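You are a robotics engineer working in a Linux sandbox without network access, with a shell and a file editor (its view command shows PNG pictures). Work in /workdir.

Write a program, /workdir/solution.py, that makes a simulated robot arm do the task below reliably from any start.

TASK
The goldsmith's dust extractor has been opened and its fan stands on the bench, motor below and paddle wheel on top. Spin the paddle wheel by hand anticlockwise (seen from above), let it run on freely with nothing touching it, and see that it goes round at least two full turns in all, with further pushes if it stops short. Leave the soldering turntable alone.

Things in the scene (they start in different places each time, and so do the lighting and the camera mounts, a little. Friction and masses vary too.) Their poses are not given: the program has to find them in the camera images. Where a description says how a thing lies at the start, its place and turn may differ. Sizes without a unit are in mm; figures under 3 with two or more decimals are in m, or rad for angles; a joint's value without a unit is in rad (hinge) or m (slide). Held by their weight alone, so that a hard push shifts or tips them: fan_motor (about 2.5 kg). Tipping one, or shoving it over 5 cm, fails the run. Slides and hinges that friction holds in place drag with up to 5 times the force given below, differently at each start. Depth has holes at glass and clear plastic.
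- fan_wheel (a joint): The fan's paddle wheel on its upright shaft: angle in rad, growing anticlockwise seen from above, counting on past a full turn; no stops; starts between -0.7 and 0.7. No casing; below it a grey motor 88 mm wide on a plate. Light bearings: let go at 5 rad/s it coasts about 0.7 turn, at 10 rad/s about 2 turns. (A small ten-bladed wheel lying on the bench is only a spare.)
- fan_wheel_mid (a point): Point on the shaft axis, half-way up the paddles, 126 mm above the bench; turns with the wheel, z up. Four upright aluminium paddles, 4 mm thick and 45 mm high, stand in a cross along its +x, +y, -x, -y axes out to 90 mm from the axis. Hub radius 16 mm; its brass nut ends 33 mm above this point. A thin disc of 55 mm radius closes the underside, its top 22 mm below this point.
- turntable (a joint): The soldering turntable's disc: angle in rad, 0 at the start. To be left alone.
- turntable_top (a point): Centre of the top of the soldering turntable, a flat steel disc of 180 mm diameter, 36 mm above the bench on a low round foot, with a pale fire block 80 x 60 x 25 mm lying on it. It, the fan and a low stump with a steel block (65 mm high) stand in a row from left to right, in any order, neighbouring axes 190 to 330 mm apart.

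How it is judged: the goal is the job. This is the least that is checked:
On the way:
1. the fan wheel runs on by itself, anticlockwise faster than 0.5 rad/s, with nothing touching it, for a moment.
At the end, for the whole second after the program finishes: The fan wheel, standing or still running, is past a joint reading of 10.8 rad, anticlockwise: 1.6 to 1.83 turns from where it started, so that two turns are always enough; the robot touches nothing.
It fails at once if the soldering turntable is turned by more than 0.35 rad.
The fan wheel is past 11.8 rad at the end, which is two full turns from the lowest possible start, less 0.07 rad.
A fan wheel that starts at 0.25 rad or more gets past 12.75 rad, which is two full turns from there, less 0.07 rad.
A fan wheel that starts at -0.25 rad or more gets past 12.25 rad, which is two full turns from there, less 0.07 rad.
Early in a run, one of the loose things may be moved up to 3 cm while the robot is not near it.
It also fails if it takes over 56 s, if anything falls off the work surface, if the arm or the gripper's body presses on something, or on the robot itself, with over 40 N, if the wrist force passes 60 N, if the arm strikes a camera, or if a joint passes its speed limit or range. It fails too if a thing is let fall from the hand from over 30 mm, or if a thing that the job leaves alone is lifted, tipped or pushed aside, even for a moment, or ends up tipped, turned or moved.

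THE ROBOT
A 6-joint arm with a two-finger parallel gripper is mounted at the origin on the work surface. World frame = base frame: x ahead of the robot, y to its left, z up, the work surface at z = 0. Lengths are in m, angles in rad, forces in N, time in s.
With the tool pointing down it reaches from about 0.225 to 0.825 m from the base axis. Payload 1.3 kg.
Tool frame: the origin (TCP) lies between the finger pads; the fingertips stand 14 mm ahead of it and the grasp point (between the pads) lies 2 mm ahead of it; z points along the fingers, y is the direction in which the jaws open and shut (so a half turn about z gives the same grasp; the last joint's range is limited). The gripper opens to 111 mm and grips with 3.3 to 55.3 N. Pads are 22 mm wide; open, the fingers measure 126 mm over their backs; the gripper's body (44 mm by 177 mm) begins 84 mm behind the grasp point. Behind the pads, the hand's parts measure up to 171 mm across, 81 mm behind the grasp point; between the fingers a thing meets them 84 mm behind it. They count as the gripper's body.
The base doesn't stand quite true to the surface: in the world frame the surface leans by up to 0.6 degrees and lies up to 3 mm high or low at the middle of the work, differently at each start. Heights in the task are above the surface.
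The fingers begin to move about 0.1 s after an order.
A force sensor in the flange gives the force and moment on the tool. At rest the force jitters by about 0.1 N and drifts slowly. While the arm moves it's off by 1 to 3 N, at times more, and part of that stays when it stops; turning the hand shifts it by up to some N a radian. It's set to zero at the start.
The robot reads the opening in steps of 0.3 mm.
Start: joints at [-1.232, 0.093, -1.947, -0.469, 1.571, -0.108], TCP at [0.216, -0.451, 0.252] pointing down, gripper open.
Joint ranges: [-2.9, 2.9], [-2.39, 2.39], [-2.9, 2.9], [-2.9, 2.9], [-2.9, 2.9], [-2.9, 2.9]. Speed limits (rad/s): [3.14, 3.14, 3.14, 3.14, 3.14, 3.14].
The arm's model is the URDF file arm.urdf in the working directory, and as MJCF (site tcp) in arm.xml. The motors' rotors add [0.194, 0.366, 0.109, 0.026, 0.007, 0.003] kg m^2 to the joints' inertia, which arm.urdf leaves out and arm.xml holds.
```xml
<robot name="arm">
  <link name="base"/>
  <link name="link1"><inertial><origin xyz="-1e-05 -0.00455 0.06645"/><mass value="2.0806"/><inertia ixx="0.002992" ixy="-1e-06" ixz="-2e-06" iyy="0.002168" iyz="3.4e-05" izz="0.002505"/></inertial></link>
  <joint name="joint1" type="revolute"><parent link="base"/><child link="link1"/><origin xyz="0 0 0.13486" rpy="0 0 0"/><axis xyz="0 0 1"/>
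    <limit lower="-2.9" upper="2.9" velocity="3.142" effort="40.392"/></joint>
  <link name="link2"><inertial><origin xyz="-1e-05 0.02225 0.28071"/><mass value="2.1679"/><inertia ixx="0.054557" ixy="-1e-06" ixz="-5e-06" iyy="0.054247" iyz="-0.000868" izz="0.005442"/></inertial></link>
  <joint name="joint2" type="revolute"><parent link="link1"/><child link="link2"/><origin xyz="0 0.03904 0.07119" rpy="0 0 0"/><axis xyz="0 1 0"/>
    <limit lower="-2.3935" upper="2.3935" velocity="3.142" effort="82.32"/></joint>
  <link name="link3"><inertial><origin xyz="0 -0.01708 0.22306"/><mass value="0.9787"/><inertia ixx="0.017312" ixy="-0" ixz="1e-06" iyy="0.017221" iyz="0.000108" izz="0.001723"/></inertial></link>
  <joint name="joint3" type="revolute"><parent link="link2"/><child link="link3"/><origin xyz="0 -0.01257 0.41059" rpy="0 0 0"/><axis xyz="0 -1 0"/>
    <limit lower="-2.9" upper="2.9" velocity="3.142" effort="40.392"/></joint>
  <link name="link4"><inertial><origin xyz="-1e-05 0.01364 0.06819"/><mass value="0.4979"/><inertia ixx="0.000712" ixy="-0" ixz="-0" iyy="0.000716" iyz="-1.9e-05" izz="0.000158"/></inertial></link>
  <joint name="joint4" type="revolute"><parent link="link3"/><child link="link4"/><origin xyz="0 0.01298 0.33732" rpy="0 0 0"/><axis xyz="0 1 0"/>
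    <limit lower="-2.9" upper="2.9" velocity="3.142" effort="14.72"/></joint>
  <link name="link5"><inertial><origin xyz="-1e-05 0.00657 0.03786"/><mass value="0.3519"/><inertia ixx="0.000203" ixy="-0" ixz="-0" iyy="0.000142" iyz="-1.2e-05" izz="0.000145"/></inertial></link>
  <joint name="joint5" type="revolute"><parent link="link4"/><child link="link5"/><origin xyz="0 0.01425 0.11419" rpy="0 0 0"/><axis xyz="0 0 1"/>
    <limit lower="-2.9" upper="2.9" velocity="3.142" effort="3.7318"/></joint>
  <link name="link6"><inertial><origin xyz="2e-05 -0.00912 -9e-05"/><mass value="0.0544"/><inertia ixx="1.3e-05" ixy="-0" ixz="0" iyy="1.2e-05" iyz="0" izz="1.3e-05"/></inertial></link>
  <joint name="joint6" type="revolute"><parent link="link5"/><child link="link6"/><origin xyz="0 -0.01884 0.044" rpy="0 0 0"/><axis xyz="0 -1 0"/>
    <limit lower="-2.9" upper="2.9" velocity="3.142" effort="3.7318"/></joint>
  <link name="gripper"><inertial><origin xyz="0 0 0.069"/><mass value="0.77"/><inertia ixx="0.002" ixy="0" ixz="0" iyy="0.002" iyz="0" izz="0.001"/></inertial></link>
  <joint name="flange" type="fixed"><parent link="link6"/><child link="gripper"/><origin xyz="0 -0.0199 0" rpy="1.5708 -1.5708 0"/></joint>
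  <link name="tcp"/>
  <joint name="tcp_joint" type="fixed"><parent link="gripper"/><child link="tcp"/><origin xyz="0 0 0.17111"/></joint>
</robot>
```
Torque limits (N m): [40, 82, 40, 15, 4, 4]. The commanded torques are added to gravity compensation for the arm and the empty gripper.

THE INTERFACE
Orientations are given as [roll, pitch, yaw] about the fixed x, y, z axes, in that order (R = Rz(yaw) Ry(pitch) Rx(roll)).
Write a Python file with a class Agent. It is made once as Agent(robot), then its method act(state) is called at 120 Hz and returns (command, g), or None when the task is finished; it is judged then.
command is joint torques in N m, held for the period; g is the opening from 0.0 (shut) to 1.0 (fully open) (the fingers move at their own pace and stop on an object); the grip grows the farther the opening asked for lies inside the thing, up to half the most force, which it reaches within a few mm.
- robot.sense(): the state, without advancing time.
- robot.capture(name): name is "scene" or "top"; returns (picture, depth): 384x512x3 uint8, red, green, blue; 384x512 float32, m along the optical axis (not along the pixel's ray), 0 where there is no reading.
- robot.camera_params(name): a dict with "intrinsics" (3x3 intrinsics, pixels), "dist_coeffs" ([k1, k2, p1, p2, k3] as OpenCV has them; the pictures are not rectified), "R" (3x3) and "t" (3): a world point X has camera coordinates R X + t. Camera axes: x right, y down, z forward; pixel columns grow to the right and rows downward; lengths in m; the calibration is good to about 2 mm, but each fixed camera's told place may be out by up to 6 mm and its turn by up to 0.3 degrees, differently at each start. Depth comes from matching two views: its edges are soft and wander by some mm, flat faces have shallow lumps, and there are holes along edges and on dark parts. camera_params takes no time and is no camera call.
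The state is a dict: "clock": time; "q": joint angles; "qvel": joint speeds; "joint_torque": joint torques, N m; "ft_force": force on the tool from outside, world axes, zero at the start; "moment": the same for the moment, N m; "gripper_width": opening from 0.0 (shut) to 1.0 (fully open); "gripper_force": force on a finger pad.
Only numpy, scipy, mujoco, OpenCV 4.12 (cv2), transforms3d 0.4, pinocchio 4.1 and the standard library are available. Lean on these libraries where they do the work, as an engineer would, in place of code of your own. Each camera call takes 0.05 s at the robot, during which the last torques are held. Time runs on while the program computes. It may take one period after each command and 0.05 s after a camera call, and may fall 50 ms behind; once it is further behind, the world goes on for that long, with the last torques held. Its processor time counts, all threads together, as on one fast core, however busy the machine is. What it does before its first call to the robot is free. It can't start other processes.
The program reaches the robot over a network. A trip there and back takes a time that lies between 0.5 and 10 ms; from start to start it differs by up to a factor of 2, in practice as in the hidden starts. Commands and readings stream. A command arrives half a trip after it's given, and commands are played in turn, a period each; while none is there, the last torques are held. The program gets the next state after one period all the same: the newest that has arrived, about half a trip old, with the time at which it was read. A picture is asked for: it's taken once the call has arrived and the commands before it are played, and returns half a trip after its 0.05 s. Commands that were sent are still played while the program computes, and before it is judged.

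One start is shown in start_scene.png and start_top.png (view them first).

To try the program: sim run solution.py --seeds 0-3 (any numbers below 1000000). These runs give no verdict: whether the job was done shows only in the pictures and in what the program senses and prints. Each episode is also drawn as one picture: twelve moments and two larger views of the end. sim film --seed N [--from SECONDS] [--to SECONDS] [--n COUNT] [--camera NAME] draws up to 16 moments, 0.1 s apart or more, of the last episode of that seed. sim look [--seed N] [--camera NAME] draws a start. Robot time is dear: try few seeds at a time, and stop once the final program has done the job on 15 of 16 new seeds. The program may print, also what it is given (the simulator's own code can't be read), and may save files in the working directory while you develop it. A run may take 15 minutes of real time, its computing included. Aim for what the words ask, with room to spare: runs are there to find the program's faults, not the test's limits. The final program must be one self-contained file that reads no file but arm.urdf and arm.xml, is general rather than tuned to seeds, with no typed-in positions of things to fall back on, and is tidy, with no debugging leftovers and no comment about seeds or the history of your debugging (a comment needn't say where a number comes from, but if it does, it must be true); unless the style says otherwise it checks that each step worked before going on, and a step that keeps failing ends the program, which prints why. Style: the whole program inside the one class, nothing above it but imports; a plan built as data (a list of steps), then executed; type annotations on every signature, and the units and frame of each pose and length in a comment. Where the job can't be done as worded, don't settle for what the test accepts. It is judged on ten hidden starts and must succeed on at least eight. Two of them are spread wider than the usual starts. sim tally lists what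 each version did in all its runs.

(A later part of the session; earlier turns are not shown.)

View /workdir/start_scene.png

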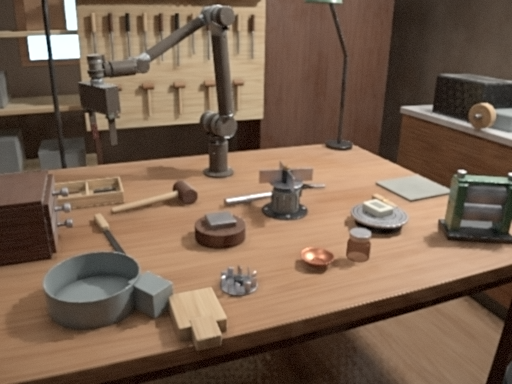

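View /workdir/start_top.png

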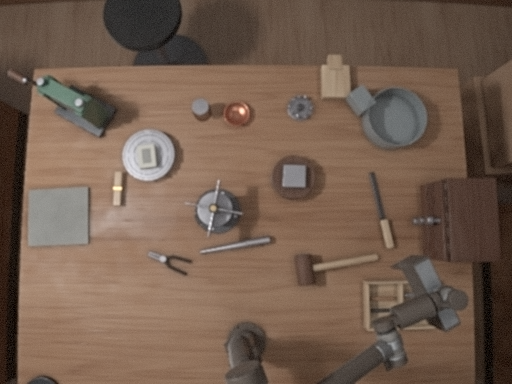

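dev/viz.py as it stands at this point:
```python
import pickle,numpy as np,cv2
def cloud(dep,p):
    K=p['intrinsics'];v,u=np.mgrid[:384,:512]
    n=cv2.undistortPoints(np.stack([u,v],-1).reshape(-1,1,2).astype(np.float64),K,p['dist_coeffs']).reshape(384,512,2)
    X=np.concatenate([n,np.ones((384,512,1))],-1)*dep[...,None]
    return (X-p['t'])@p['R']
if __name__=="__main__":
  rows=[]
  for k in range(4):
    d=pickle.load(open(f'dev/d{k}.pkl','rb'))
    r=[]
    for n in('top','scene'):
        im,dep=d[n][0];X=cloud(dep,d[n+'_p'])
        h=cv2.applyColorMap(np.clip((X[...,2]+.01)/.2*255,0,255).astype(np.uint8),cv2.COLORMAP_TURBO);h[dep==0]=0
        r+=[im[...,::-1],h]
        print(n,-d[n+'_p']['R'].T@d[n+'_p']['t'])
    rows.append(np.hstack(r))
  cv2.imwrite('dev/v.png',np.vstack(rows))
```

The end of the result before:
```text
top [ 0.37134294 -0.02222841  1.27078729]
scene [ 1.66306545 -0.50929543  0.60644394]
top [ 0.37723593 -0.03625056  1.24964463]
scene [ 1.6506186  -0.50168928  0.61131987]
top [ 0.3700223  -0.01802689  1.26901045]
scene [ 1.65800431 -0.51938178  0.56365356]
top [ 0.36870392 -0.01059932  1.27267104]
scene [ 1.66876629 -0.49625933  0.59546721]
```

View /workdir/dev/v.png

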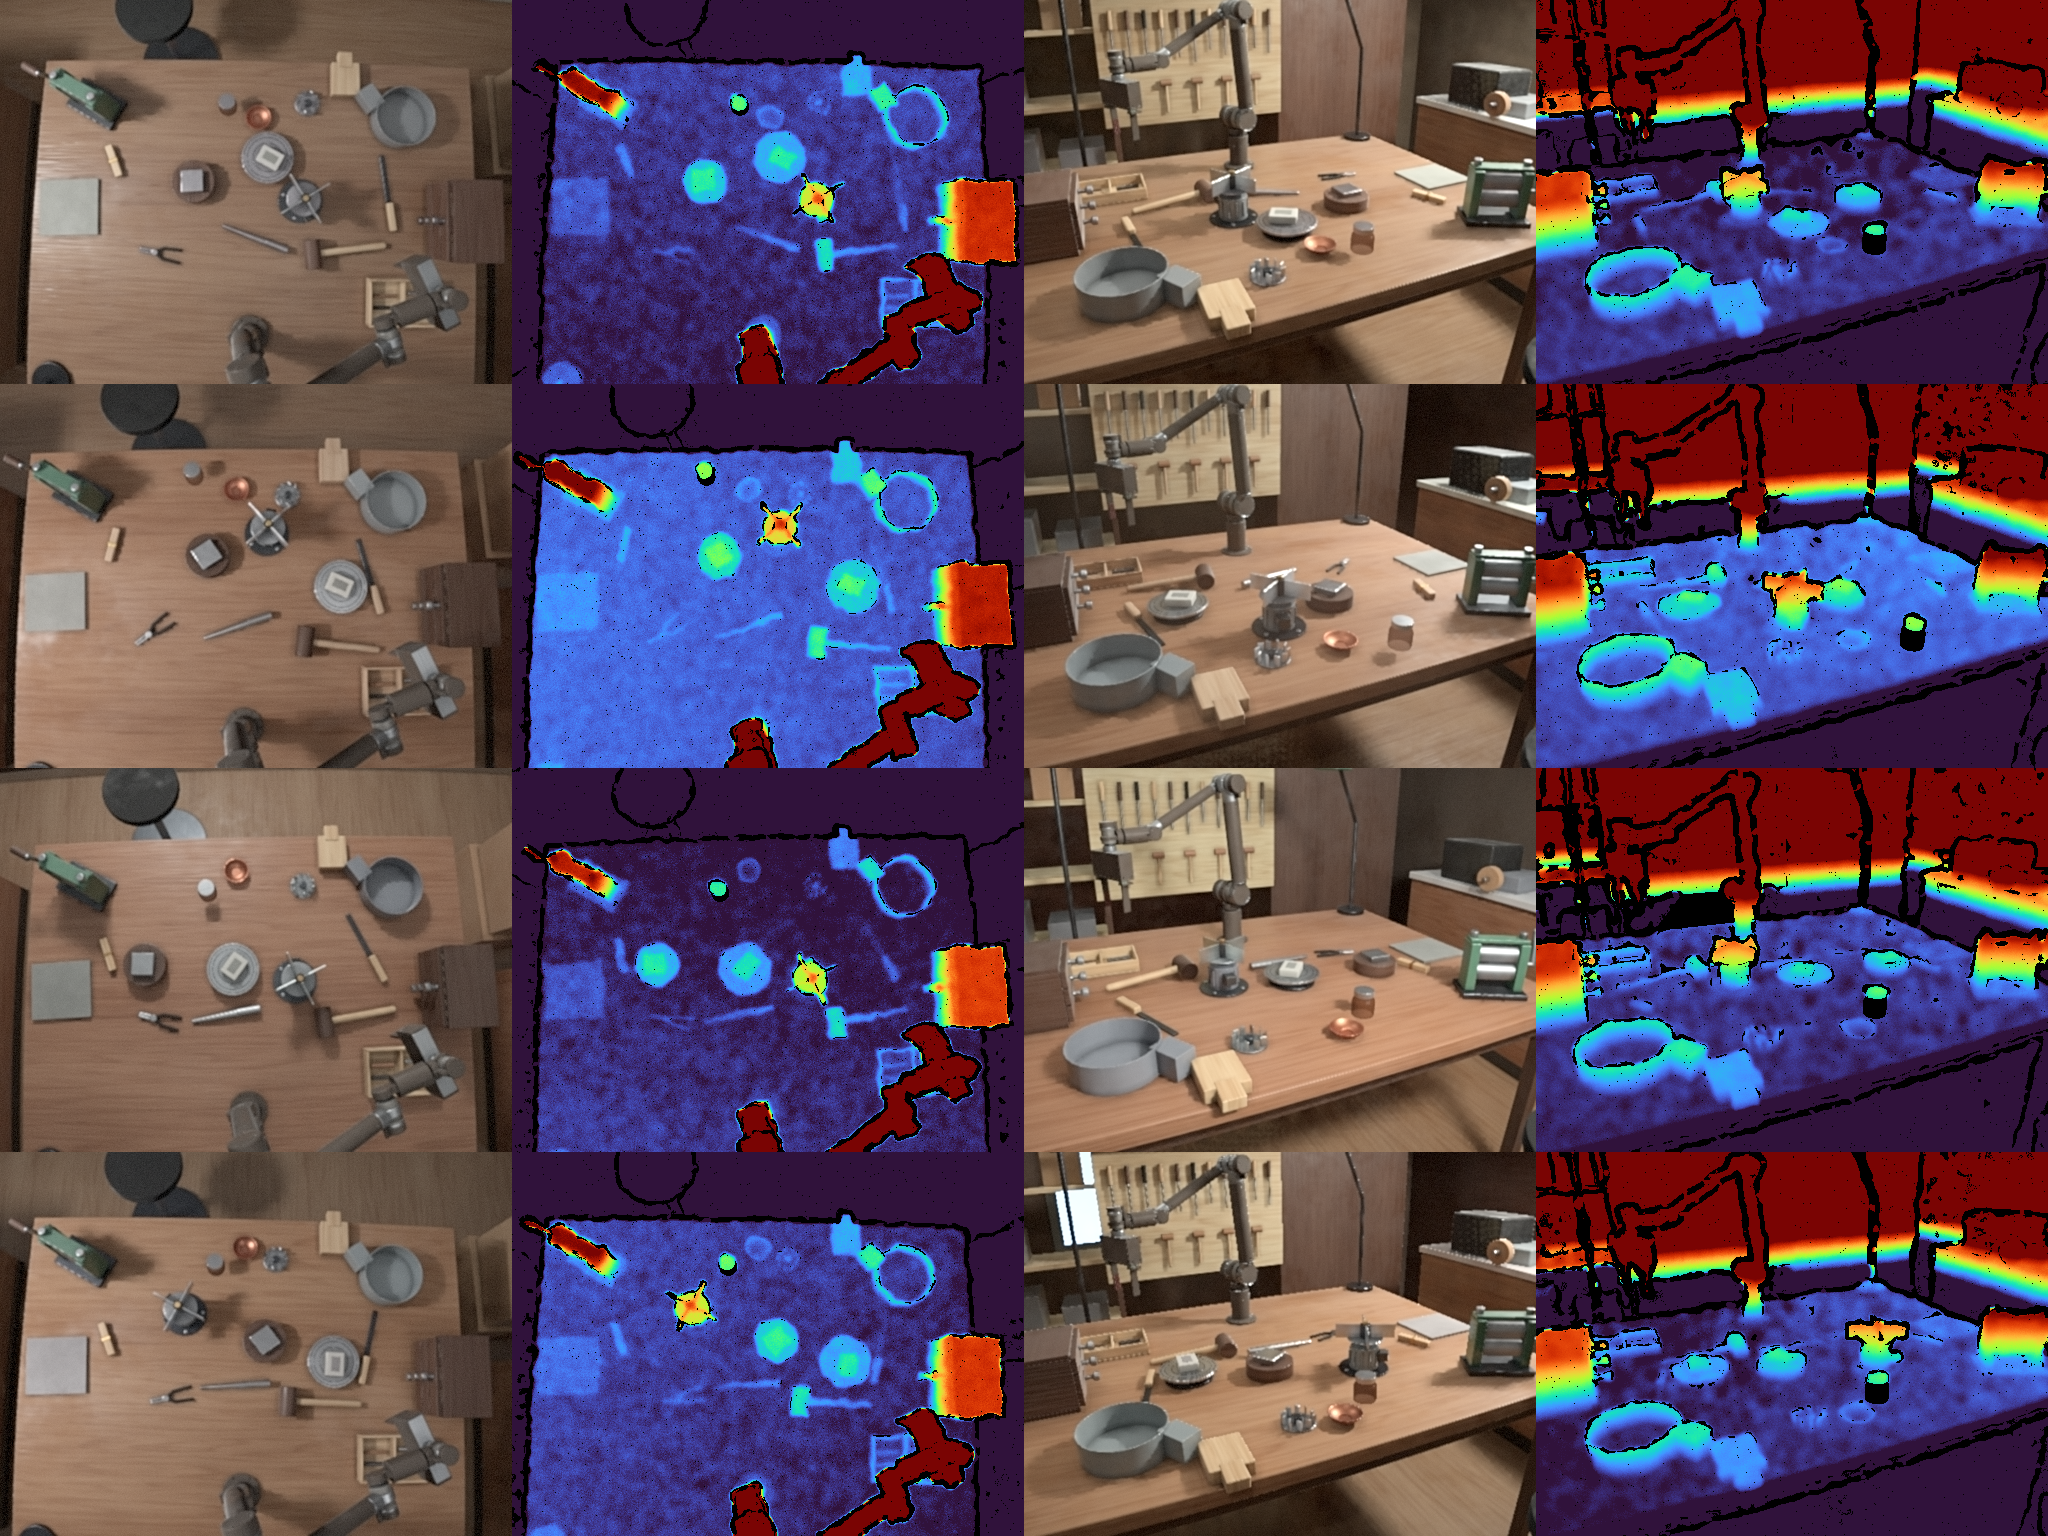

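```bash
cd /workdir; cat > dev/viz2.py <<'E'
import pickle,numpy as np,cv2
from viz import cloud
rows=[]
for k,(u,v,us,vs) in enumerate([(305,198,215,195),(268,143,258,210),(298,210,200,195),(180,155,340,195)]):
    d=pickle.load(open(f'dev/d{k}.pkl','rb'))
    r=[]
    for n,(a,b) in(('top',(u,v)),('scene',(us,vs))):
        im,dep=d[n][0];X=cloud(dep,d[n+'_p'])
        h=cv2.applyColorMap(np.clip((X[...,2]+.01)/.2*255,0,255).astype(np.uint8),cv2.COLORMAP_TURBO);h[dep==0]=0
        r+=[cv2.resize(x[b-45:b+45,a-45:a+45],None,fx=5,fy=5,interpolation=cv2.INTER_NEAREST) for x in(im[...,::-1],h)]
    rows.append(np.hstack(r))
cv2.imwrite('dev/v.png',np.vstack(rows))
E
python3 dev/viz2.py
```

View /workdir/dev/v.png

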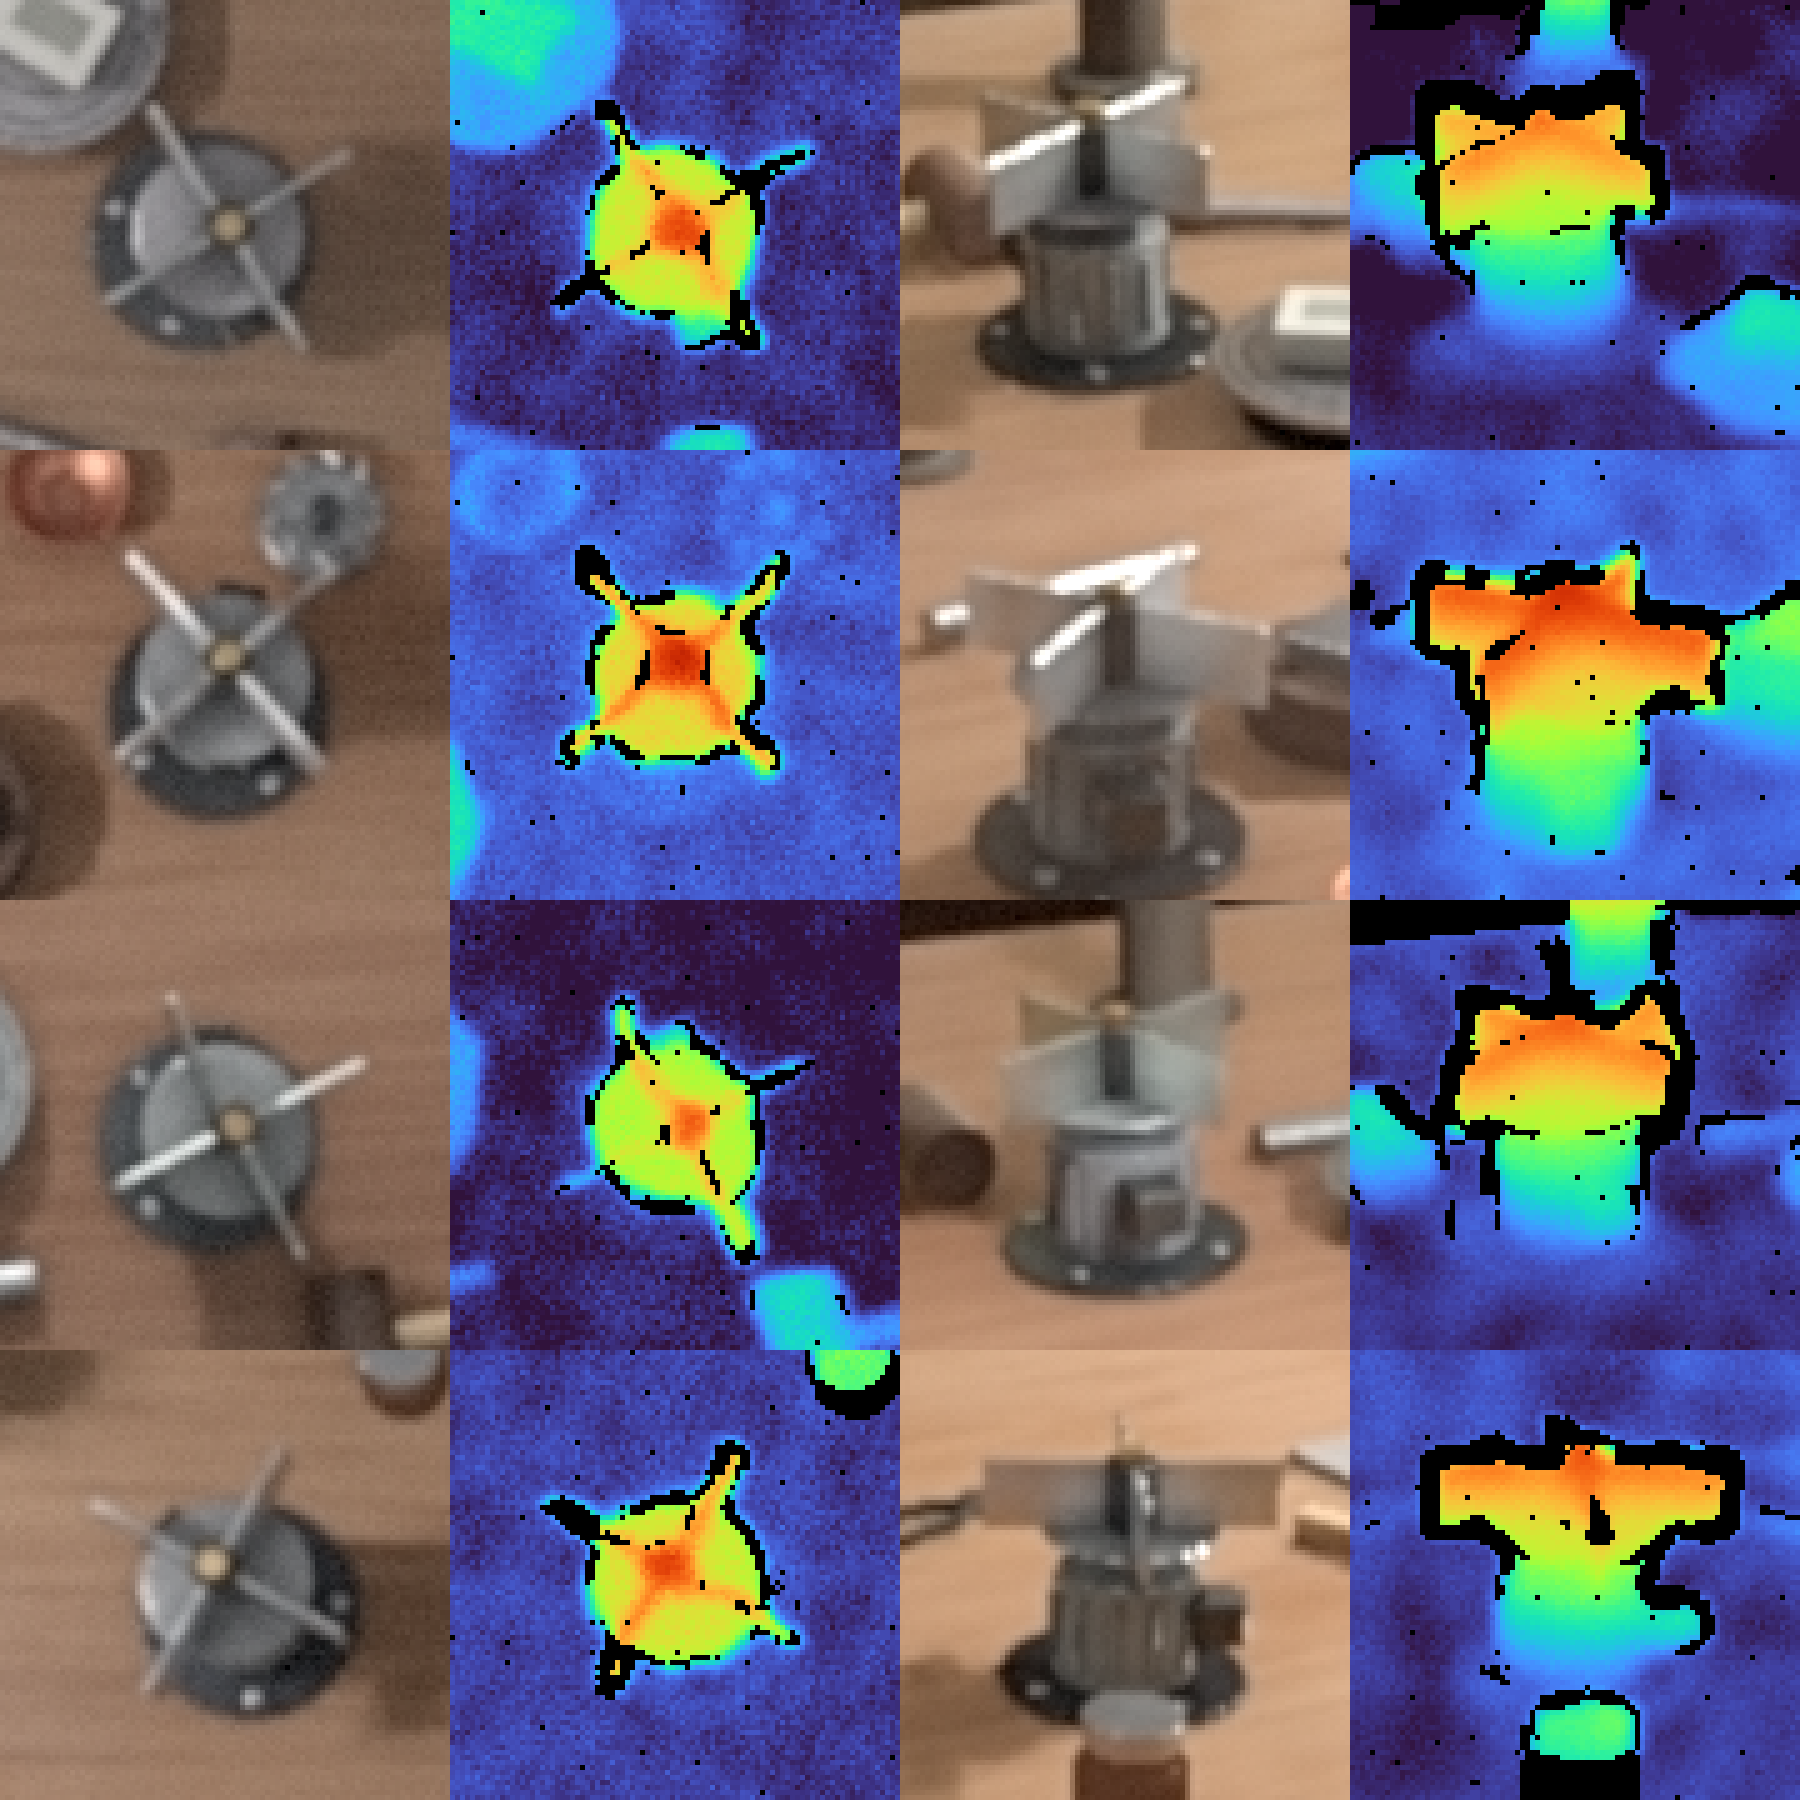

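```bash
cd /workdir; cat > solution.py <<'E'
import math
from typing import Any, Callable, Generator, Optional

import cv2
import mujoco
import numpy as np
from scipy.interpolate import BPoly, CubicSpline
from scipy.spatial.transform import Rotation


class Agent:
    """Spins the fan wheel with the shut fingertips and counts its turns by camera.

    The fingertips dip between two paddles, circle the shaft with growing speed and
    climb out at full speed. The arm swings aside, the top camera follows the coasting
    wheel, and the push is repeated until two turns are certain.

    Units are m, rad, s and N. Positions are in the world (= base) frame, and angles
    about the shaft run anticlockwise from world +x, unless a comment says otherwise.
    """

    # A step yields joint torques (N m) and returns None, or the reason why it failed.
    Run = Generator[np.ndarray, None, Optional[str]]
    Step = tuple[str, Callable[[], Run]]

    # The fan: heights above the bench and radii from the shaft, m.
    DISC_Z = 0.104
    PADDLE_TOP_Z = 0.1485
    NUT_Z = 0.159
    DISC_RADIUS = 0.055
    PADDLE_RADIUS = 0.090
    QUARTER = math.pi / 2  # rad between paddles

    # The push: world heights of the fingertips and distances, m.
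    TIP_AHEAD = 0.014  # fingertips ahead of the TCP, along tool z
    PUSH_Z = 0.128
    HOVER_Z = 0.185
    TRAVEL_Z = 0.245
    PUSH_RADIUS = 0.052  # fingertips from the shaft
    REACH = (0.29, 0.77)  # shaft from the base axis, leaving room for the circle
    SPIN_RATE = 10.0  # rad/s of the wheel at release
    RUN_UP_TIME = 0.8  # s from rest to SPIN_RATE
    CLIMB_TIME = 0.34  # s from PUSH_Z to HOVER_Z
    RETREAT_TIME = 0.6  # s from the circle to the lookout
    JOINT_SPEED = 2.2  # rad/s, the most that any planned path asks of a joint

    GOAL = 4 * math.pi + 0.3  # rad: two turns and room for measuring error
    MAX_FAILURES = 4
    LAST_START = 45.0  # s; a round begun later might not end in time

    PERIOD = 1 / 120  # s
    LATENCY = 0.012  # s from a reading to the middle of the command that answers it
    KP = np.array([300.0, 400.0, 220.0, 55.0, 12.0, 2.5])  # N m/rad
    KD = np.array([25.0, 30.0, 14.0, 3.0, 0.55, 0.12])  # N m s/rad
    KI = 4.0 * KP  # N m/(rad s)
    TRIM_LIMIT = np.array([3.0, 4.0, 3.0, 1.0, 0.5, 0.3])  # N m
    TORQUE_LIMIT = np.array([40.0, 82.0, 40.0, 14.0, 3.7, 3.7])  # N m

    def __init__(self, robot: Any) -> None:
        self.model = mujoco.MjModel.from_xml_path("arm.xml")
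        self.model.opt.gravity[:] = 0.0  # the robot compensates gravity itself
        self.model.opt.disableflags |= mujoco.mjtDisableBit.mjDSBL_CONSTRAINT
        self.data = mujoco.MjData(self.model)

        self.robot = robot
        self.cameras = {name: self.load_camera(name) for name in ("top", "scene")}
        self.state = robot.sense()
        self.q_ref = np.array(self.state["q"])  # rad, the joint angles being held
        self.trim = np.zeros(6)  # N m, the controller's integral term

        self.bench = np.zeros(3)  # bench in the top depth: z = [x, y, 1] . bench, m
        self.shaft = np.zeros(2)  # xy of the fan's shaft, m, world
        self.phase = 0.0  # rad, direction of one paddle of the standing wheel
        self.motor_mark = np.zeros(2)  # xy of the motor's side in the scene depth, m, world
        self.hand_yaw = 0.0  # rad, world direction in which the jaws open
        self.q_lookout = self.q_ref  # rad, joints with the hand beside the wheel
        self.driven = (0.0, 0.0)  # clock (s), and least turn (rad) pushed by then
        self.turned = 0.0  # rad, a lower bound on the wheel's whole turn
        self.ran_freely = False

        self.plan: list[Agent.Step] = [
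            ("find the fan", self.find_fan),
            ("go to the lookout", self.go_to_lookout),
            ("measure the wheel", self.measure_wheel),
            ("hover over a gap", self.hover),
            ("check that the fan has stayed", self.check_fan_stayed),
            ("dip between the paddles", self.dip),
            ("spin and let go", self.spin),
            ("watch it coast", self.watch),
        ]
        self.runner = self.execute()

    def act(self, state: dict[str, Any]) -> Optional[tuple[np.ndarray, float]]:
        self.state = state
        torque = next(self.runner, None)
        return None if torque is None else (torque, 0.0)

    def execute(self) -> Run:
        """Runs the plan, once per push; a failed step backs off and starts it afresh."""
        failures = 0
        while self.turned < self.GOAL or not self.ran_freely:
            if self.state["clock"] > self.LAST_START:
                print(f"Stopped: out of time with {self.turned / math.tau:.2f} turns counted.")
                return None
            for name, step in self.plan:
                fault = yield from step()
                if fault:
                    failures += 1
                    print(f"Step '{name}' failed: {fault}.")
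                    yield from self.back_off()
                    break
            if failures >= self.MAX_FAILURES:
                print(f"Stopped after {failures} failed steps, the last one above.")
                return None
        print(f"Done: the wheel ran freely and made at least {self.turned / math.tau:.2f} turns.")
        return None

    # ------------------------------------------------------------------ steps

    def find_fan(self) -> Run:
        """Finds the fan roughly, in the top camera's height map."""
        yield from self.hold(0.2)
        _, depth, _ = yield from self.capture("top")
        points = self.cloud("top", depth, 2)
        self.bench = self.fit_bench(points)
        shaft = self.find_disc(points)
        if shaft is None:
            return "no fan in sight within reach"
        self.shaft = shaft
        return None

    def go_to_lookout(self) -> Run:
        """Waits beside the wheel, where the arm does not hide it from the top camera."""
        self.hand_yaw = math.atan2(self.shaft[1], self.shaft[0])
        q_over = self.solve(np.append(self.shaft, self.TRAVEL_Z), self.q_ref)
        for swing in np.outer(np.arange(0.15, 1.0, 0.05), [-1, 1]).ravel():
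            self.q_lookout = q_over + np.array([swing, 0, 0, 0, 0, 0])
            if self.view_is_clear(self.q_lookout):
                return (yield from self.move_joints(self.q_lookout))
        return "no pose beside the wheel leaves it in view"

    def measure_wheel(self) -> Run:
        """Measures the shaft and the paddles twice over; both must stand still."""
        looks = []
        for _ in range(2):
            yield from self.hold(0.25)
            picture, depth, _ = yield from self.capture("top")
            rough = self.find_disc(self.cloud("top", depth, 2))
            shaft = None if rough is None else self.find_nut(picture, rough)
            phase = None if shaft is None else self.find_paddles(picture, depth, shaft)
            if phase is None:
                return "the nut and the paddles cannot be made out"
            looks.append((shaft, phase))
            if len(looks) == 1:
                _, depth, _ = yield from self.capture("scene")
                self.motor_mark = self.find_motor_side(depth, shaft)
        (shaft_a, phase_a), (shaft_b, self.phase) = looks
        moved = np.linalg.norm(shaft_b - self.shaft)
        self.shaft = (shaft_a + shaft_b) / 2
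        if moved > 0.05 or np.linalg.norm(shaft_b - shaft_a) > 0.005:
            return "the fan has moved"
        if abs(self.wrap_quarter(self.phase - phase_a)) > 0.12:
            return "the wheel is not standing still"
        return None

    def hover(self) -> Run:
        """Brings the fingertips over the middle of a gap between two paddles."""
        return (yield from self.move_joints(self.solve(self.entry(self.HOVER_Z), self.q_ref)))

    def check_fan_stayed(self) -> Run:
        """The arm now hides the fan from above, so the scene camera checks on it."""
        _, depth, _ = yield from self.capture("scene")
        shift = np.linalg.norm(self.find_motor_side(depth, self.shaft) - self.motor_mark)  # m
        return None if shift < 0.007 else f"the motor has shifted by {shift * 1e3:.0f} mm"

    def dip(self) -> Run:
        """Lowers the fingertips into the gap, stopping if they meet anything."""
        q_goal = self.solve(self.entry(self.PUSH_Z), self.q_ref)
        return (yield from self.move_joints(q_goal, least_time=1.2, force_limit=7.0))

    def spin(self) -> Run:
        """Runs the wheel up, climbs out of it at full speed and swings to the lookout."""
        path, climb_start, climb_angle = self.plan_spin()
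        yield from self.hold(0.1)
        start = self.state["clock"]
        fault = yield from self.follow(path, force_limit=25.0)
        # The pushed paddle, which began an eighth of a turn ahead, is not behind the finger.
        self.driven = (start + climb_start, climb_angle - self.QUARTER / 2)
        return fault

    def watch(self) -> Run:
        """Follows the wheel until it stands, and adds this push's turn to the count."""
        clocks: list[float] = []  # s
        angles: list[float] = []  # rad turned since the push began, less whole quarters
        rate = self.SPIN_RATE / 2  # rad/s, a guess until two pictures give it
        deadline = self.state["clock"] + 6.0
        while self.state["clock"] < deadline:
            picture, depth, clock = yield from self.capture("top")
            phase = self.find_paddles(picture, depth, self.shaft)
            if phase is not None:
                expected = angles[-1] + rate * (clock - clocks[-1]) if angles else 0.0
                angles.append(expected + self.wrap_quarter(phase - self.phase - expected))
                clocks.append(clock)
                if len(angles) > 1:
                    back = max(len(angles) - 3, 0)
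                    rate = (angles[-1] - angles[back]) / (clock - clocks[back])
                if len(angles) > 5 and np.ptp(angles[-5:]) < 0.06:
                    break
            yield from self.hold(0.02)
        else:
            return "the wheel was not seen coming to rest"

        first_rate = (angles[3] - angles[0]) / (clocks[3] - clocks[0])  # rad/s
        if first_rate > 0.7:
            self.ran_freely = True
        elif abs(angles[-1]) < 0.15:
            return "the wheel does not seem to have turned"
        # While the arm hid it, the coasting wheel was no slower than when first seen.
        driven_clock, driven_angle = self.driven
        least = driven_angle + max(first_rate, 0.0) * (clocks[0] - driven_clock) - 0.3
        unseen = self.QUARTER * math.ceil((least - angles[0]) / self.QUARTER)
        self.turned += unseen + angles[-1]
        print(
            f"Push: first seen coasting at {first_rate:.1f} rad/s, followed for "
            f"{(angles[-1] - angles[0]) / math.tau:.2f} turns, "
            f"at least {self.turned / math.tau:.2f} turns in all."
        )
        return None

    def back_off(self) -> Run:
        """After a failure: straight up, clear of everything, and out of the camera's way."""
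        self.q_ref = np.array(self.state["q"])
        self.trim[:] = 0.0
        yield from self.hold(0.1)
        if self.tip(self.q_ref)[2] < self.TRAVEL_Z - 0.02:
            above = np.append(self.tip(self.q_ref)[:2], self.TRAVEL_Z)  # m, world
            yield from self.move_joints(self.solve(above, self.q_ref), force_limit=math.inf)
        yield from self.move_joints(self.q_lookout)
        yield from self.hold(1.0)
        return None

    # ------------------------------------------------------------------ paths

    def entry_angle(self) -> float:
        """Direction (rad) from the shaft to the middle of the gap that faces the robot."""
        facing = self.hand_yaw + math.pi
        return facing + self.wrap_quarter(self.phase + self.QUARTER / 2 - facing)

    def entry(self, z: float) -> np.ndarray:
        """Fingertip position (m, world) at height z (m) in the middle of that gap."""
        return self.on_circle(self.entry_angle(), z)

    def on_circle(self, angle: float, z: float) -> np.ndarray:
        """Position (m, world) on the push circle, at an angle (rad) and a height (m)."""
        offset = self.PUSH_RADIUS * np.array([math.cos(angle), math.sin(angle)])
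        return np.append(self.shaft + offset, z)

    def plan_spin(self) -> tuple[CubicSpline, float, float]:
        """Joint path of a push, and the time (s) and turn (rad) at which the climb begins."""
        climb_end = self.RUN_UP_TIME + self.CLIMB_TIME
        run_up = self.SPIN_RATE * self.RUN_UP_TIME / 2  # rad
        turn = BPoly.from_derivatives(
            [0.0, self.RUN_UP_TIME, climb_end],
            [
                [0.0, 0.0, 0.0],
                [run_up, self.SPIN_RATE, 0.0],
                [run_up + self.SPIN_RATE * self.CLIMB_TIME, self.SPIN_RATE, 0.0],
            ],
        )
        times = np.linspace(0.0, climb_end, 58)
        rise = self.ease(np.clip((times - self.RUN_UP_TIME) / self.CLIMB_TIME, 0.0, 1.0))
        heights = self.PUSH_Z + (self.HOVER_Z - self.PUSH_Z) * rise  # m, world
        tips = [self.on_circle(a, z) for a, z in zip(self.entry_angle() + turn(times), heights)]

        outward = np.append(tips[-1][:2] - self.shaft, 0.0)  # m, world
        velocity = self.SPIN_RATE * np.cross([0.0, 0.0, 1.0], outward)  # m/s, world
        lookout = self.tip(self.q_lookout)  # m, world
        retreat = BPoly.from_derivatives(
            [climb_end, climb_end + self.RETREAT_TIME],
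            [[tips[-1], velocity, -self.SPIN_RATE**2 * outward], [lookout, np.zeros(3), np.zeros(3)]],
        )
        retreat_times = np.linspace(*retreat.x, 25)[1:]
        joints = [self.q_ref]
        for tip in [*tips[1:], *retreat(retreat_times)]:
            joints.append(self.solve(tip, joints[-1]))

        times = np.concatenate([times, retreat_times])
        peak = np.abs(CubicSpline(times, joints, bc_type="clamped")(times, 1)).max()  # rad/s
        stretch = max(1.0, peak / self.JOINT_SPEED)
        path = CubicSpline(times * stretch, joints, bc_type="clamped")
        return path, self.RUN_UP_TIME * stretch, run_up

    def view_is_clear(self, q: np.ndarray) -> bool:
        """Whether the arm at joints q (rad) keeps out of the top camera's cone to the wheel."""
        self.tip(q)
        tcp = self.data.site_xpos[0]  # m, world
        _, across, along = self.data.site_xmat[0].reshape(3, 3).T
        hand = tcp - 0.12 * along  # m, world: the middle of the gripper's body
        links = self.data.xpos[2:]  # m, world: from the shoulder to the flange
        bars = [*zip(links[:-1], links[1:]), (links[-1], tcp), (hand - 0.07 * across, hand + 0.07 * across)]
        points = np.concatenate([np.linspace(a, b, 8) for a, b in bars])  # m, world
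        eye = self.cameras["top"]["eye"]
        scale = (eye[2] - points[:, 2]) / (eye[2] - self.PADDLE_TOP_Z)
        cone_axis = eye[:2] + scale[:, None] * (self.shaft - eye[:2])
        gaps = np.linalg.norm(points[:, :2] - cone_axis, axis=1) - scale * self.PADDLE_RADIUS
        return bool(gaps.min() > 0.065)  # m: a link's half-width and a margin

    @staticmethod
    def ease(share: np.ndarray) -> np.ndarray:
        """Minimum-jerk progress from 0 to 1."""
        return share**3 * (10 - 15 * share + 6 * share**2)

    def wrap_quarter(self, angle: float) -> float:
        """The angle (rad) nearest to zero that looks the same on a four-paddle wheel."""
        return math.remainder(angle, self.QUARTER)

    # ------------------------------------------------------------------ arm

    def tip(self, q: np.ndarray) -> np.ndarray:
        """Fingertip position (m, world) at joints q (rad); leaves self.data posed there."""
        self.data.qpos[:] = q
        mujoco.mj_kinematics(self.model, self.data)
        return self.data.site_xpos[0] + self.TIP_AHEAD * self.data.site_xmat[0, 2::3]

    def solve(self, tip: np.ndarray, q_near: np.ndarray) -> np.ndarray:
        """Joints (rad) with the fingertips at tip (m, world), pointing down at hand_yaw."""
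        goal = Rotation.from_euler("xyz", [math.pi, 0.0, self.hand_yaw + math.pi / 2]).as_matrix()
        q = q_near.copy()
        jacobian = np.zeros((6, 6))
        for _ in range(40):
            here = self.tip(q)
            twist, _ = cv2.Rodrigues(goal @ self.data.site_xmat[0].reshape(3, 3).T)
            error = np.concatenate([tip - here, twist.ravel()])
            if np.abs(error).max() < 1e-5:
                break
            mujoco.mj_comPos(self.model, self.data)
            mujoco.mj_jac(self.model, self.data, jacobian[:3], jacobian[3:], here, self.model.nbody - 1)
            step = np.linalg.solve(jacobian, error)
            q += step * min(1.0, 0.3 / np.abs(step).max())
        return q

    def servo(self, q: np.ndarray, qvel: np.ndarray, feed: np.ndarray) -> np.ndarray:
        """Torques (N m) for joint angles q (rad) and speeds qvel (rad/s), on top of feed."""
        error = q - self.state["q"]
        self.trim = np.clip(self.trim + self.KI * error * self.PERIOD, -self.TRIM_LIMIT, self.TRIM_LIMIT)
        torque = feed + self.trim + self.KP * error + self.KD * (qvel - self.state["qvel"])
        return np.clip(torque, -self.TORQUE_LIMIT, self.TORQUE_LIMIT)

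    def hold(self, duration: float) -> Run:
        """Holds the arm where it is for a duration (s)."""
        for _ in range(math.ceil(duration / self.PERIOD)):
            yield self.servo(self.q_ref, np.zeros(6), np.zeros(6))
        return None

    def follow(self, path: CubicSpline, force_limit: float) -> Run:
        """Tracks a joint path (rad over s); gives up past a change in force (N) or off the path."""
        start, force_before, end = self.state["clock"], np.array(self.state["ft_force"]), path.x[-1]
        force = np.zeros(3)  # N, world, smoothed
        while (now := self.state["clock"] - start) < end:
            self.q_ref = path(now)
            force += 0.4 * (self.state["ft_force"] - force_before - force)
            if np.linalg.norm(force) > force_limit:
                return f"the hand met a force of {np.linalg.norm(force):.0f} N"
            if np.abs(self.q_ref - self.state["q"]).max() > 0.2:
                return "the arm has left its path"
            ahead = min(now + self.LATENCY, end)
            self.data.qpos[:], self.data.qvel[:], self.data.qacc[:] = (path(ahead, n) for n in range(3))
            mujoco.mj_inverse(self.model, self.data)
            yield self.servo(self.q_ref, path(now, 1), self.data.qfrc_inverse.copy())
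        self.q_ref = path(end)
        return None

    def move_joints(self, q_goal: np.ndarray, least_time: float = 0.9, force_limit: float = 20.0) -> Run:
        """Moves to joints q_goal (rad) in least_time (s) or more, and checks the arrival."""
        yield from self.hold(0.03)
        duration = max(least_time, 1.6 * np.abs(q_goal - self.q_ref).max())  # s
        shares = np.linspace(0.0, 1.0, 21)
        joints = self.q_ref + np.outer(self.ease(shares), q_goal - self.q_ref)
        fault = yield from self.follow(CubicSpline(shares * duration, joints, bc_type="clamped"), force_limit)
        if fault:
            return fault
        for _ in range(8):
            yield from self.hold(0.1)
            miss = np.linalg.norm(self.tip(q_goal) - self.tip(self.state["q"]))  # m
            if miss < 0.004:
                return None
        return f"the hand stopped {miss * 1e3:.0f} mm short"

    # ------------------------------------------------------------------ vision

    def load_camera(self, name: str) -> dict[str, np.ndarray]:
        """A camera's parameters, its position (m, world) and its pixels' rays (world, unit depth)."""
        camera = {key: np.array(value, float) for key, value in self.robot.camera_params(name).items()}
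        pixels = np.mgrid[:512, :384].T.astype(float)
        flat = cv2.undistortPoints(pixels.reshape(-1, 1, 2), camera["intrinsics"], camera["dist_coeffs"])
        camera["rays"] = np.dstack([flat.reshape(384, 512, 2), np.ones((384, 512))]) @ camera["R"]
        camera["eye"] = -camera["R"].T @ camera["t"]
        return camera

    def capture(self, name: str) -> Generator[np.ndarray, None, tuple[np.ndarray, np.ndarray, float]]:
        """Picture, depth (m) and clock (s). Feedback is left out of the torque held meanwhile."""
        yield self.trim.copy()
        clock = self.state["clock"]
        picture, depth = self.robot.capture(name)
        yield self.trim.copy()
        return picture, depth, clock

    def cloud(self, name: str, depth: np.ndarray, stride: int) -> np.ndarray:
        """Points (m, world) of every stride-th pixel that has a depth."""
        camera, depth = self.cameras[name], depth[::stride, ::stride]
        seen = depth > 0
        return camera["eye"] + camera["rays"][::stride, ::stride][seen] * depth[seen, None]

    def sample(self, image: np.ndarray, xy: np.ndarray, z: float) -> np.ndarray:
        """A top-camera image's values at a grid of positions xy (m, world) at height z (m)."""
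        camera = self.cameras["top"]
        local = (np.dstack([xy, np.full(xy.shape[:2], z)]) - camera["eye"]) @ camera["R"].T
        flat = local[..., :2] / local[..., 2:]
        radius2 = (flat**2).sum(-1, keepdims=True)
        k1, k2, _, _, k3 = camera["dist_coeffs"]
        flat *= 1 + radius2 * (k1 + radius2 * (k2 + radius2 * k3))
        pixels = flat * camera["intrinsics"].diagonal()[:2] + camera["intrinsics"][:2, 2]
        return cv2.remap(image, pixels.astype(np.float32), None, cv2.INTER_LINEAR).astype(float)

    def fit_bench(self, points: np.ndarray) -> np.ndarray:
        """Plane z = [x, y, 1] . result (m, world) through the bench's points within reach."""
        near = points[(np.hypot(*points[:, :2].T) < self.REACH[1]) & (np.abs(points[:, 2]) < 0.05)][::5]
        rows = np.column_stack([near[:, :2], np.ones(len(near))])
        plane = np.array([0.0, 0.0, np.median(near[:, 2])])
        for band in (0.015, 0.008):  # m
            on = np.abs(near[:, 2] - rows @ plane) < band
            plane = np.linalg.lstsq(rows[on], near[on, 2], rcond=None)[0]
        return plane

    def find_disc(self, points: np.ndarray) -> Optional[np.ndarray]:
        """Centre (xy, m, world) of a free-standing disc of the wheel's size and height."""
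        cell, half = 0.008, 110  # m per cell; cells from the base axis to the map's edge
        heights = points[:, 2] - points[:, :2] @ self.bench[:2] - self.bench[2]  # m above the bench
        cells = np.round(points[:, :2] / cell).astype(int) + half
        inside = ((cells >= 0) & (cells <= 2 * half)).all(1)
        raised = np.zeros((2 * half + 1,) * 2, np.float32)
        at_wheel_height = (heights > self.DISC_Z - 0.018) & (heights < self.NUT_Z + 0.015)
        raised[tuple(cells[inside & at_wheel_height].T)] = 1.0

        radii = cell * np.hypot(*np.mgrid[-14:15, -14:15])  # m
        disc = radii < self.DISC_RADIUS
        ring = (radii > self.DISC_RADIUS + 0.012) & (radii < 0.11)
        score = cv2.filter2D(raised, -1, disc / disc.sum() - 1.5 * ring / ring.sum())
        grid = cell * (np.moveaxis(np.indices(score.shape), 0, -1) - half)  # m, world
        distance = np.hypot(grid[..., 0], grid[..., 1])
        score[(distance < self.REACH[0]) | (distance > self.REACH[1])] = 0.0
        return grid.reshape(-1, 2)[score.argmax()] if score.max() > 0.45 else None

    def find_nut(self, picture: np.ndarray, rough: np.ndarray) -> Optional[np.ndarray]:
        """Shaft position (xy, m, world): the brass spot on the grey wheel near rough (m, world)."""
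        offsets = 0.001 * np.moveaxis(np.mgrid[-40:41, -40:41], 0, -1)  # m
        red, green, blue = np.moveaxis(self.sample(picture, rough + offsets, self.NUT_Z), -1, 0)
        yellow = (red + green) / 2 - blue
        spot = cv2.GaussianBlur(yellow, (0, 0), 5) - cv2.GaussianBlur(yellow, (0, 0), 12)
        spot[np.linalg.norm(offsets, axis=-1) > 0.022] = 0.0
        return rough + offsets.reshape(-1, 2)[spot.argmax()] if spot.max() > 4.0 else None

    def find_paddles(self, picture: np.ndarray, depth: np.ndarray, shaft: np.ndarray) -> Optional[float]:
        """Direction (rad) of one paddle about the shaft (xy, m, world), from colour and depth."""
        angles = np.radians(np.arange(0.0, 360.0, 2.0))
        radial = np.column_stack([np.cos(angles), np.sin(angles)])[:, None]
        sideways = 0.008 * radial[..., ::-1] * [-1, 1]  # m, to either side of a paddle
        spokes = shaft + radial * np.linspace(0.028, 0.084, 15)[:, None]  # m, world

        on, left, right = (self.sample(picture, spokes + side * sideways, self.PADDLE_TOP_Z) for side in (0, 1, -1))
        ridge = np.minimum(on - left, on - right)[..., 2]
        colour = np.tanh(ridge / 15.0).mean(1)

        camera = self.cameras["top"]
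        z = camera["eye"][2] + camera["rays"][..., 2] * depth  # m, world; holes come out high
        raised = (z > self.bench @ np.append(shaft, 1.0) + 0.075).astype(np.float32)
        tips = self.sample(raised, spokes[:, -4:], self.PADDLE_TOP_Z - 0.01).mean(1)

        score = (colour + 0.5 * tips).reshape(4, -1).mean(0)
        score = (np.roll(score, 1) + 2 * score + np.roll(score, -1)) / 4
        self.dbg = score
        return float(angles[score.argmax()]) if score.max() - np.median(score) > 0.25 else None

    def find_motor_side(self, depth: np.ndarray, shaft: np.ndarray) -> np.ndarray:
        """Middle (xy, m, world) of what the scene camera sees of the fan below its paddles."""
        points = self.cloud("scene", depth, 1)
        points = points[(points[:, 2] > 0.045) & (points[:, 2] < 0.095)]
        near = points[np.linalg.norm(points[:, :2] - shaft, axis=1) < self.PADDLE_RADIUS, :2]
        return near.mean(0) if len(near) else shaft
E
cat > dev/off.py <<'E'
import sys,pickle,time,glob,numpy as np,cv2
sys.path.insert(0,'/workdir')
from solution import Agent
class R:
    def __init__(s,d): s.d=d
    def camera_params(s,n): return s.d[n+'_p']
    def sense(s): return s.d['s']
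if __name__=="__main__":
  for k in range(4):
    d=pickle.load(open(f'dev/d{k}.pkl','rb'));a=Agent(R(d))
    for i in range(2):
        im,dep=d['top'][i];t=time.time();P=a.cloud('top',dep,2);a.bench=a.fit_bench(P);r=a.find_disc(P);t1=time.time()
        s=a.find_nut(im,r);t2=time.time();ph=a.find_paddles(im,dep,s);t3=time.time();m=a.find_motor_side(d['scene'][i][1],s);t4=time.time()
        print(k,a.bench.round(4),r,s,np.degrees(ph),(a.dbg.max()-np.median(a.dbg)).round(2),m.round(4),np.round([t1-t,t2-t1,t3-t2,t4-t3],3))
    h=P[:,2]-P[:,:2]@a.bench[:2]-a.bench[2]
    print(' box',np.percentile(h[(P[:,1]<-.52)&(P[:,0]>.4)&(P[:,0]<.6)],99),'mill',np.percentile(h[(P[:,1]>.35)&(P[:,0]>.6)],99.8))
  a.tip(a.q_ref);print(a.data.site_xmat.reshape(3,3).round(2))
  q0=a.q_ref.copy()
  for sh in [(.35,0),(.45,-.17),(.65,0),(.65,.3),(.55,-.35),(.7,-.3),(.4,.35)]:
    for ph in (0,.5,1.0):
      a.q_ref=q0;a.shaft=np.array(sh);a.phase=ph
      g=a.go_to_lookout();t=time.time();next(g);t1=time.time()
      a.q_ref=a.solve(a.entry(a.PUSH_Z),a.q_lookout)
      p,cs,ca=a.plan_spin();t2=time.time();T=np.linspace(0,p.x[-1],200)
      print(sh,a.q_lookout.round(2),a.tip(a.q_lookout).round(2),'stretch',round(cs/a.RUN_UP_TIME,2),np.abs(p(T[T<p.x[57]],1)).max(0).round(1),np.abs(p(T,1)).max(0).round(1),np.abs(p(T,2)).max(0).round(0),round(t1-t,3),round(t2-t1,3))
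E
python3 dev/off.py
```

```text
0 [ 0.0099 -0.0005 -0.0056] [ 0.464 -0.168] [ 0.461 -0.169] 32.0 1.17 [ 0.4925 -0.1748] [0.009 0.001 0.001 0.005]
0 [ 0.0097 -0.0008 -0.0056] [ 0.464 -0.176] [ 0.461 -0.169] 34.0 1.23 [ 0.4941 -0.1741] [0.006 0.001 0.001 0.009]
 box 0.17473898984731373 mill 0.1957215062437334
1 [0.0001 0.0066 0.0118] [ 0.656 -0.08 ] [ 0.66  -0.079] 42.0 1.54 [ 0.6915 -0.0916] [0.006 0.001 0.002 0.005]
1 [-0.0006  0.0065  0.0121] [ 0.664 -0.08 ] [ 0.66  -0.079] 42.0 1.59 [ 0.6932 -0.093 ] [0.006 0.001 0.001 0.005]
 box 0.17300653276721692 mill 0.19250374184089383
2 [-0.0097  0.0046 -0.0022] [ 0.44 -0.16] [ 0.434 -0.16 ] 26.0 1.17 [ 0.4788 -0.1823] [0.006 0.001 0.002 0.005]
2 [-0.0094  0.0046 -0.0023] [ 0.44 -0.16] [ 0.434 -0.159] 26.0 1.26 [ 0.4786 -0.1815] [0.006 0.001 0.001 0.005]
 box 0.17537295400767344 mill 0.19611237799933912
3 [ 0.0054  0.0066 -0.0024] [0.624 0.208] [0.618 0.21 ] 64.0 1.2 [0.6382 0.202 ] [0.006 0.001 0.002 0.005]
3 [ 0.0059  0.007  -0.0024] [0.616 0.216] [0.618 0.21 ] 64.0 1.16 [0.6381 0.2024] [0.006 0.001 0.002 0.005]
 box 0.17343995100979212 mill 0.1951560417109429
[[ 0.43 -0.9  -0.01]
 [-0.9  -0.43  0.03]
 [-0.03 -0.01 -1.  ]]
(0.35, 0) [-0.6  -0.31 -2.27 -0.39  1.57 -1.72] [ 0.32 -0.15  0.24] stretch 1.0 [1.8 1.8 1.3 1.7 0.  1.8] [1.8 1.8 1.3 1.7 0.  1.8] [17. 24. 18. 19.  0. 17.] 0.002 0.007
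(0.35, 0) [-0.6  -0.31 -2.27 -0.39  1.57 -1.72] [ 0.32 -0.15  0.24] stretch 1.09 [1.6 2.2 0.9 2.  0.  1.6] [1.6 2.2 0.9 2.  0.  1.6] [14. 24. 10. 21.  0. 14.] 0.001 0.007
(0.35, 0) [-0.6  -0.31 -2.27 -0.39  1.57 -1.72] [ 0.32 -0.15  0.24] stretch 1.01 [1.8 2.2 1.1 2.1 0.  1.8] [1.8 2.2 1.1 2.1 0.  1.8] [17. 28. 14. 22.  0. 17.] 0.001 0.007
(0.45, -0.17) [-0.77  0.04 -1.98 -0.45  1.57 -1.68] [ 0.38 -0.3   0.25] stretch 1.0 [1.2 1.7 1.2 1.  0.  1.2] [1.2 1.7 1.3 1.  0.  1.2] [11. 20. 14. 11.  0. 11.] 0.001 0.007
(0.45, -0.17) [-0.77  0.04 -1.98 -0.45  1.57 -1.68] [ 0.38 -0.3   0.25] stretch 1.0 [1.2 1.6 1.3 1.1 0.  1.2] [1.2 1.6 1.4 1.1 0.  1.2] [12. 20. 14. 14.  0. 12.] 0.001 0.006
(0.45, -0.17) [-0.77  0.04 -1.98 -0.45  1.57 -1.68] [ 0.38 -0.3   0.25] stretch 1.0 [1.2 1.3 1.5 1.2 0.  1.2] [1.2 1.3 1.5 1.2 0.  1.2] [12. 17. 17. 15.  0. 12.] 0.001 0.006
(0.65, 0) [-0.33  0.43 -1.48 -0.33  1.57 -1.65] [ 0.63 -0.16  0.24] stretch 1.0 [0.9 1.1 1.9 1.2 0.  0.9] [0.9 1.1 1.9 1.2 0.  0.9] [ 8. 13. 21. 14.  0.  8.] 0.001 0.006
(0.65, 0) [-0.33  0.43 -1.48 -0.33  1.57 -1.65] [ 0.63 -0.16  0.24] stretch 1.0 [0.9 1.4 1.6 0.7 0.  0.9] [0.9 1.4 1.7 0.8 0.  0.9] [ 8. 16. 19.  9.  0.  8.] 0.001 0.006
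(0.65, 0) [-0.33  0.43 -1.48 -0.33  1.57 -1.65] [ 0.63 -0.16  0.24] stretch 1.0 [0.9 1.3 1.8 0.8 0.  0.9] [0.9 1.3 1.8 0.8 0.  0.9] [ 8. 15. 18. 12.  0.  8.] 0.001 0.006
(0.65, 0.3) [ 0.56  0.59 -1.22 -0.24  1.57 -1.65] [0.58 0.42 0.24] stretch 1.0 [0.8 1.2 2.1 1.  0.  0.8] [0.8 1.2 2.2 1.  0.  0.8] [ 8. 14. 21. 13.  0.  8.] 0.001 0.006
(0.65, 0.3) [ 0.56  0.59 -1.22 -0.24  1.57 -1.65] [0.58 0.42 0.24] stretch 1.0 [0.8 1.5 1.9 0.9 0.  0.8] [0.9 1.5 1.9 0.9 0.  0.9] [ 7. 15. 23. 11.  0.  7.] 0.001 0.006
(0.65, 0.3) [ 0.56  0.59 -1.22 -0.24  1.57 -1.65] [0.58 0.42 0.24] stretch 1.0 [0.8 1.4 2.  0.8 0.  0.8] [0.8 1.4 2.  0.9 0.  0.8] [ 7. 16. 23. 11.  0.  7.] 0.001 0.006
(0.55, -0.35) [-0.85  0.43 -1.47 -0.33  1.57 -1.65] [ 0.47 -0.45  0.24] stretch 1.0 [0.9 1.4 1.7 0.7 0.  0.9] [0.9 1.4 1.7 0.8 0.  0.9] [ 8. 16. 19.  9.  0.  8.] 0.001 0.006
(0.55, -0.35) [-0.85  0.43 -1.47 -0.33  1.57 -1.65] [ 0.47 -0.45  0.24] stretch 1.0 [0.9 1.2 1.8 0.9 0.  0.9] [0.9 1.2 1.9 0.9 0.  0.9] [ 8. 15. 18. 12.  0.  8.] 0.001 0.006
(0.55, -0.35) [-0.85  0.43 -1.47 -0.33  1.57 -1.65] [ 0.47 -0.45  0.24] stretch 1.0 [0.9 1.1 1.9 1.2 0.  0.9] [0.9 1.1 1.9 1.2 0.  0.9] [ 8. 13. 21. 14.  0.  8.] 0.001 0.006
(0.7, -0.3) [-0.68  0.71 -1.01 -0.14  1.57 -1.64] [ 0.63 -0.43  0.24] stretch 1.01 [0.7 1.5 2.2 1.  0.  0.7] [0.7 1.5 2.2 1.1 0.  0.7] [ 7. 15. 28. 14.  0.  7.] 0.001 0.006
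(0.7, -0.3) [-0.68  0.71 -1.01 -0.14  1.57 -1.64] [ 0.63 -0.43  0.24] stretch 1.15 [0.6 1.2 2.1 1.  0.  0.6] [0.6 1.2 2.2 1.1 0.  0.6] [ 5. 12. 20. 10.  0.  5.] 0.001 0.006
(0.7, -0.3) [-0.68  0.71 -1.01 -0.14  1.57 -1.64] [ 0.63 -0.43  0.24] stretch 1.16 [0.6 1.2 2.2 1.1 0.  0.6] [0.6 1.2 2.2 1.1 0.  0.6] [ 5. 10. 18. 11.  0.  5.] 0.001 0.006
(0.4, 0.35) [ 0.87  0.16 -1.85 -0.44  1.57  4.61] [0.3  0.44 0.25] stretch 1.0 [1.1 1.4 1.4 0.9 0.  1.1] [1.1 1.4 1.5 0.9 0.  1.1] [10. 18. 15. 12.  0. 10.] 0.001 0.006
(0.4, 0.35) [ 0.87  0.16 -1.85 -0.44  1.57  4.61] [0.3  0.44 0.25] stretch 1.0 [1.1 1.2 1.6 1.1 0.  1.1] [1.1 1.2 1.6 1.1 0.  1.1] [10. 15. 18. 14.  0. 10.] 0.001 0.006
(0.4, 0.35) [ 0.87  0.16 -1.85 -0.44  1.57  4.61] [0.3  0.44 0.25] stretch 1.0 [1.1 1.6 1.3 0.7 0.  1.1] [1.1 1.6 1.3 0.7 0.  1.1] [10. 18. 15.  9.  0. 10.] 0.001 0.006
```

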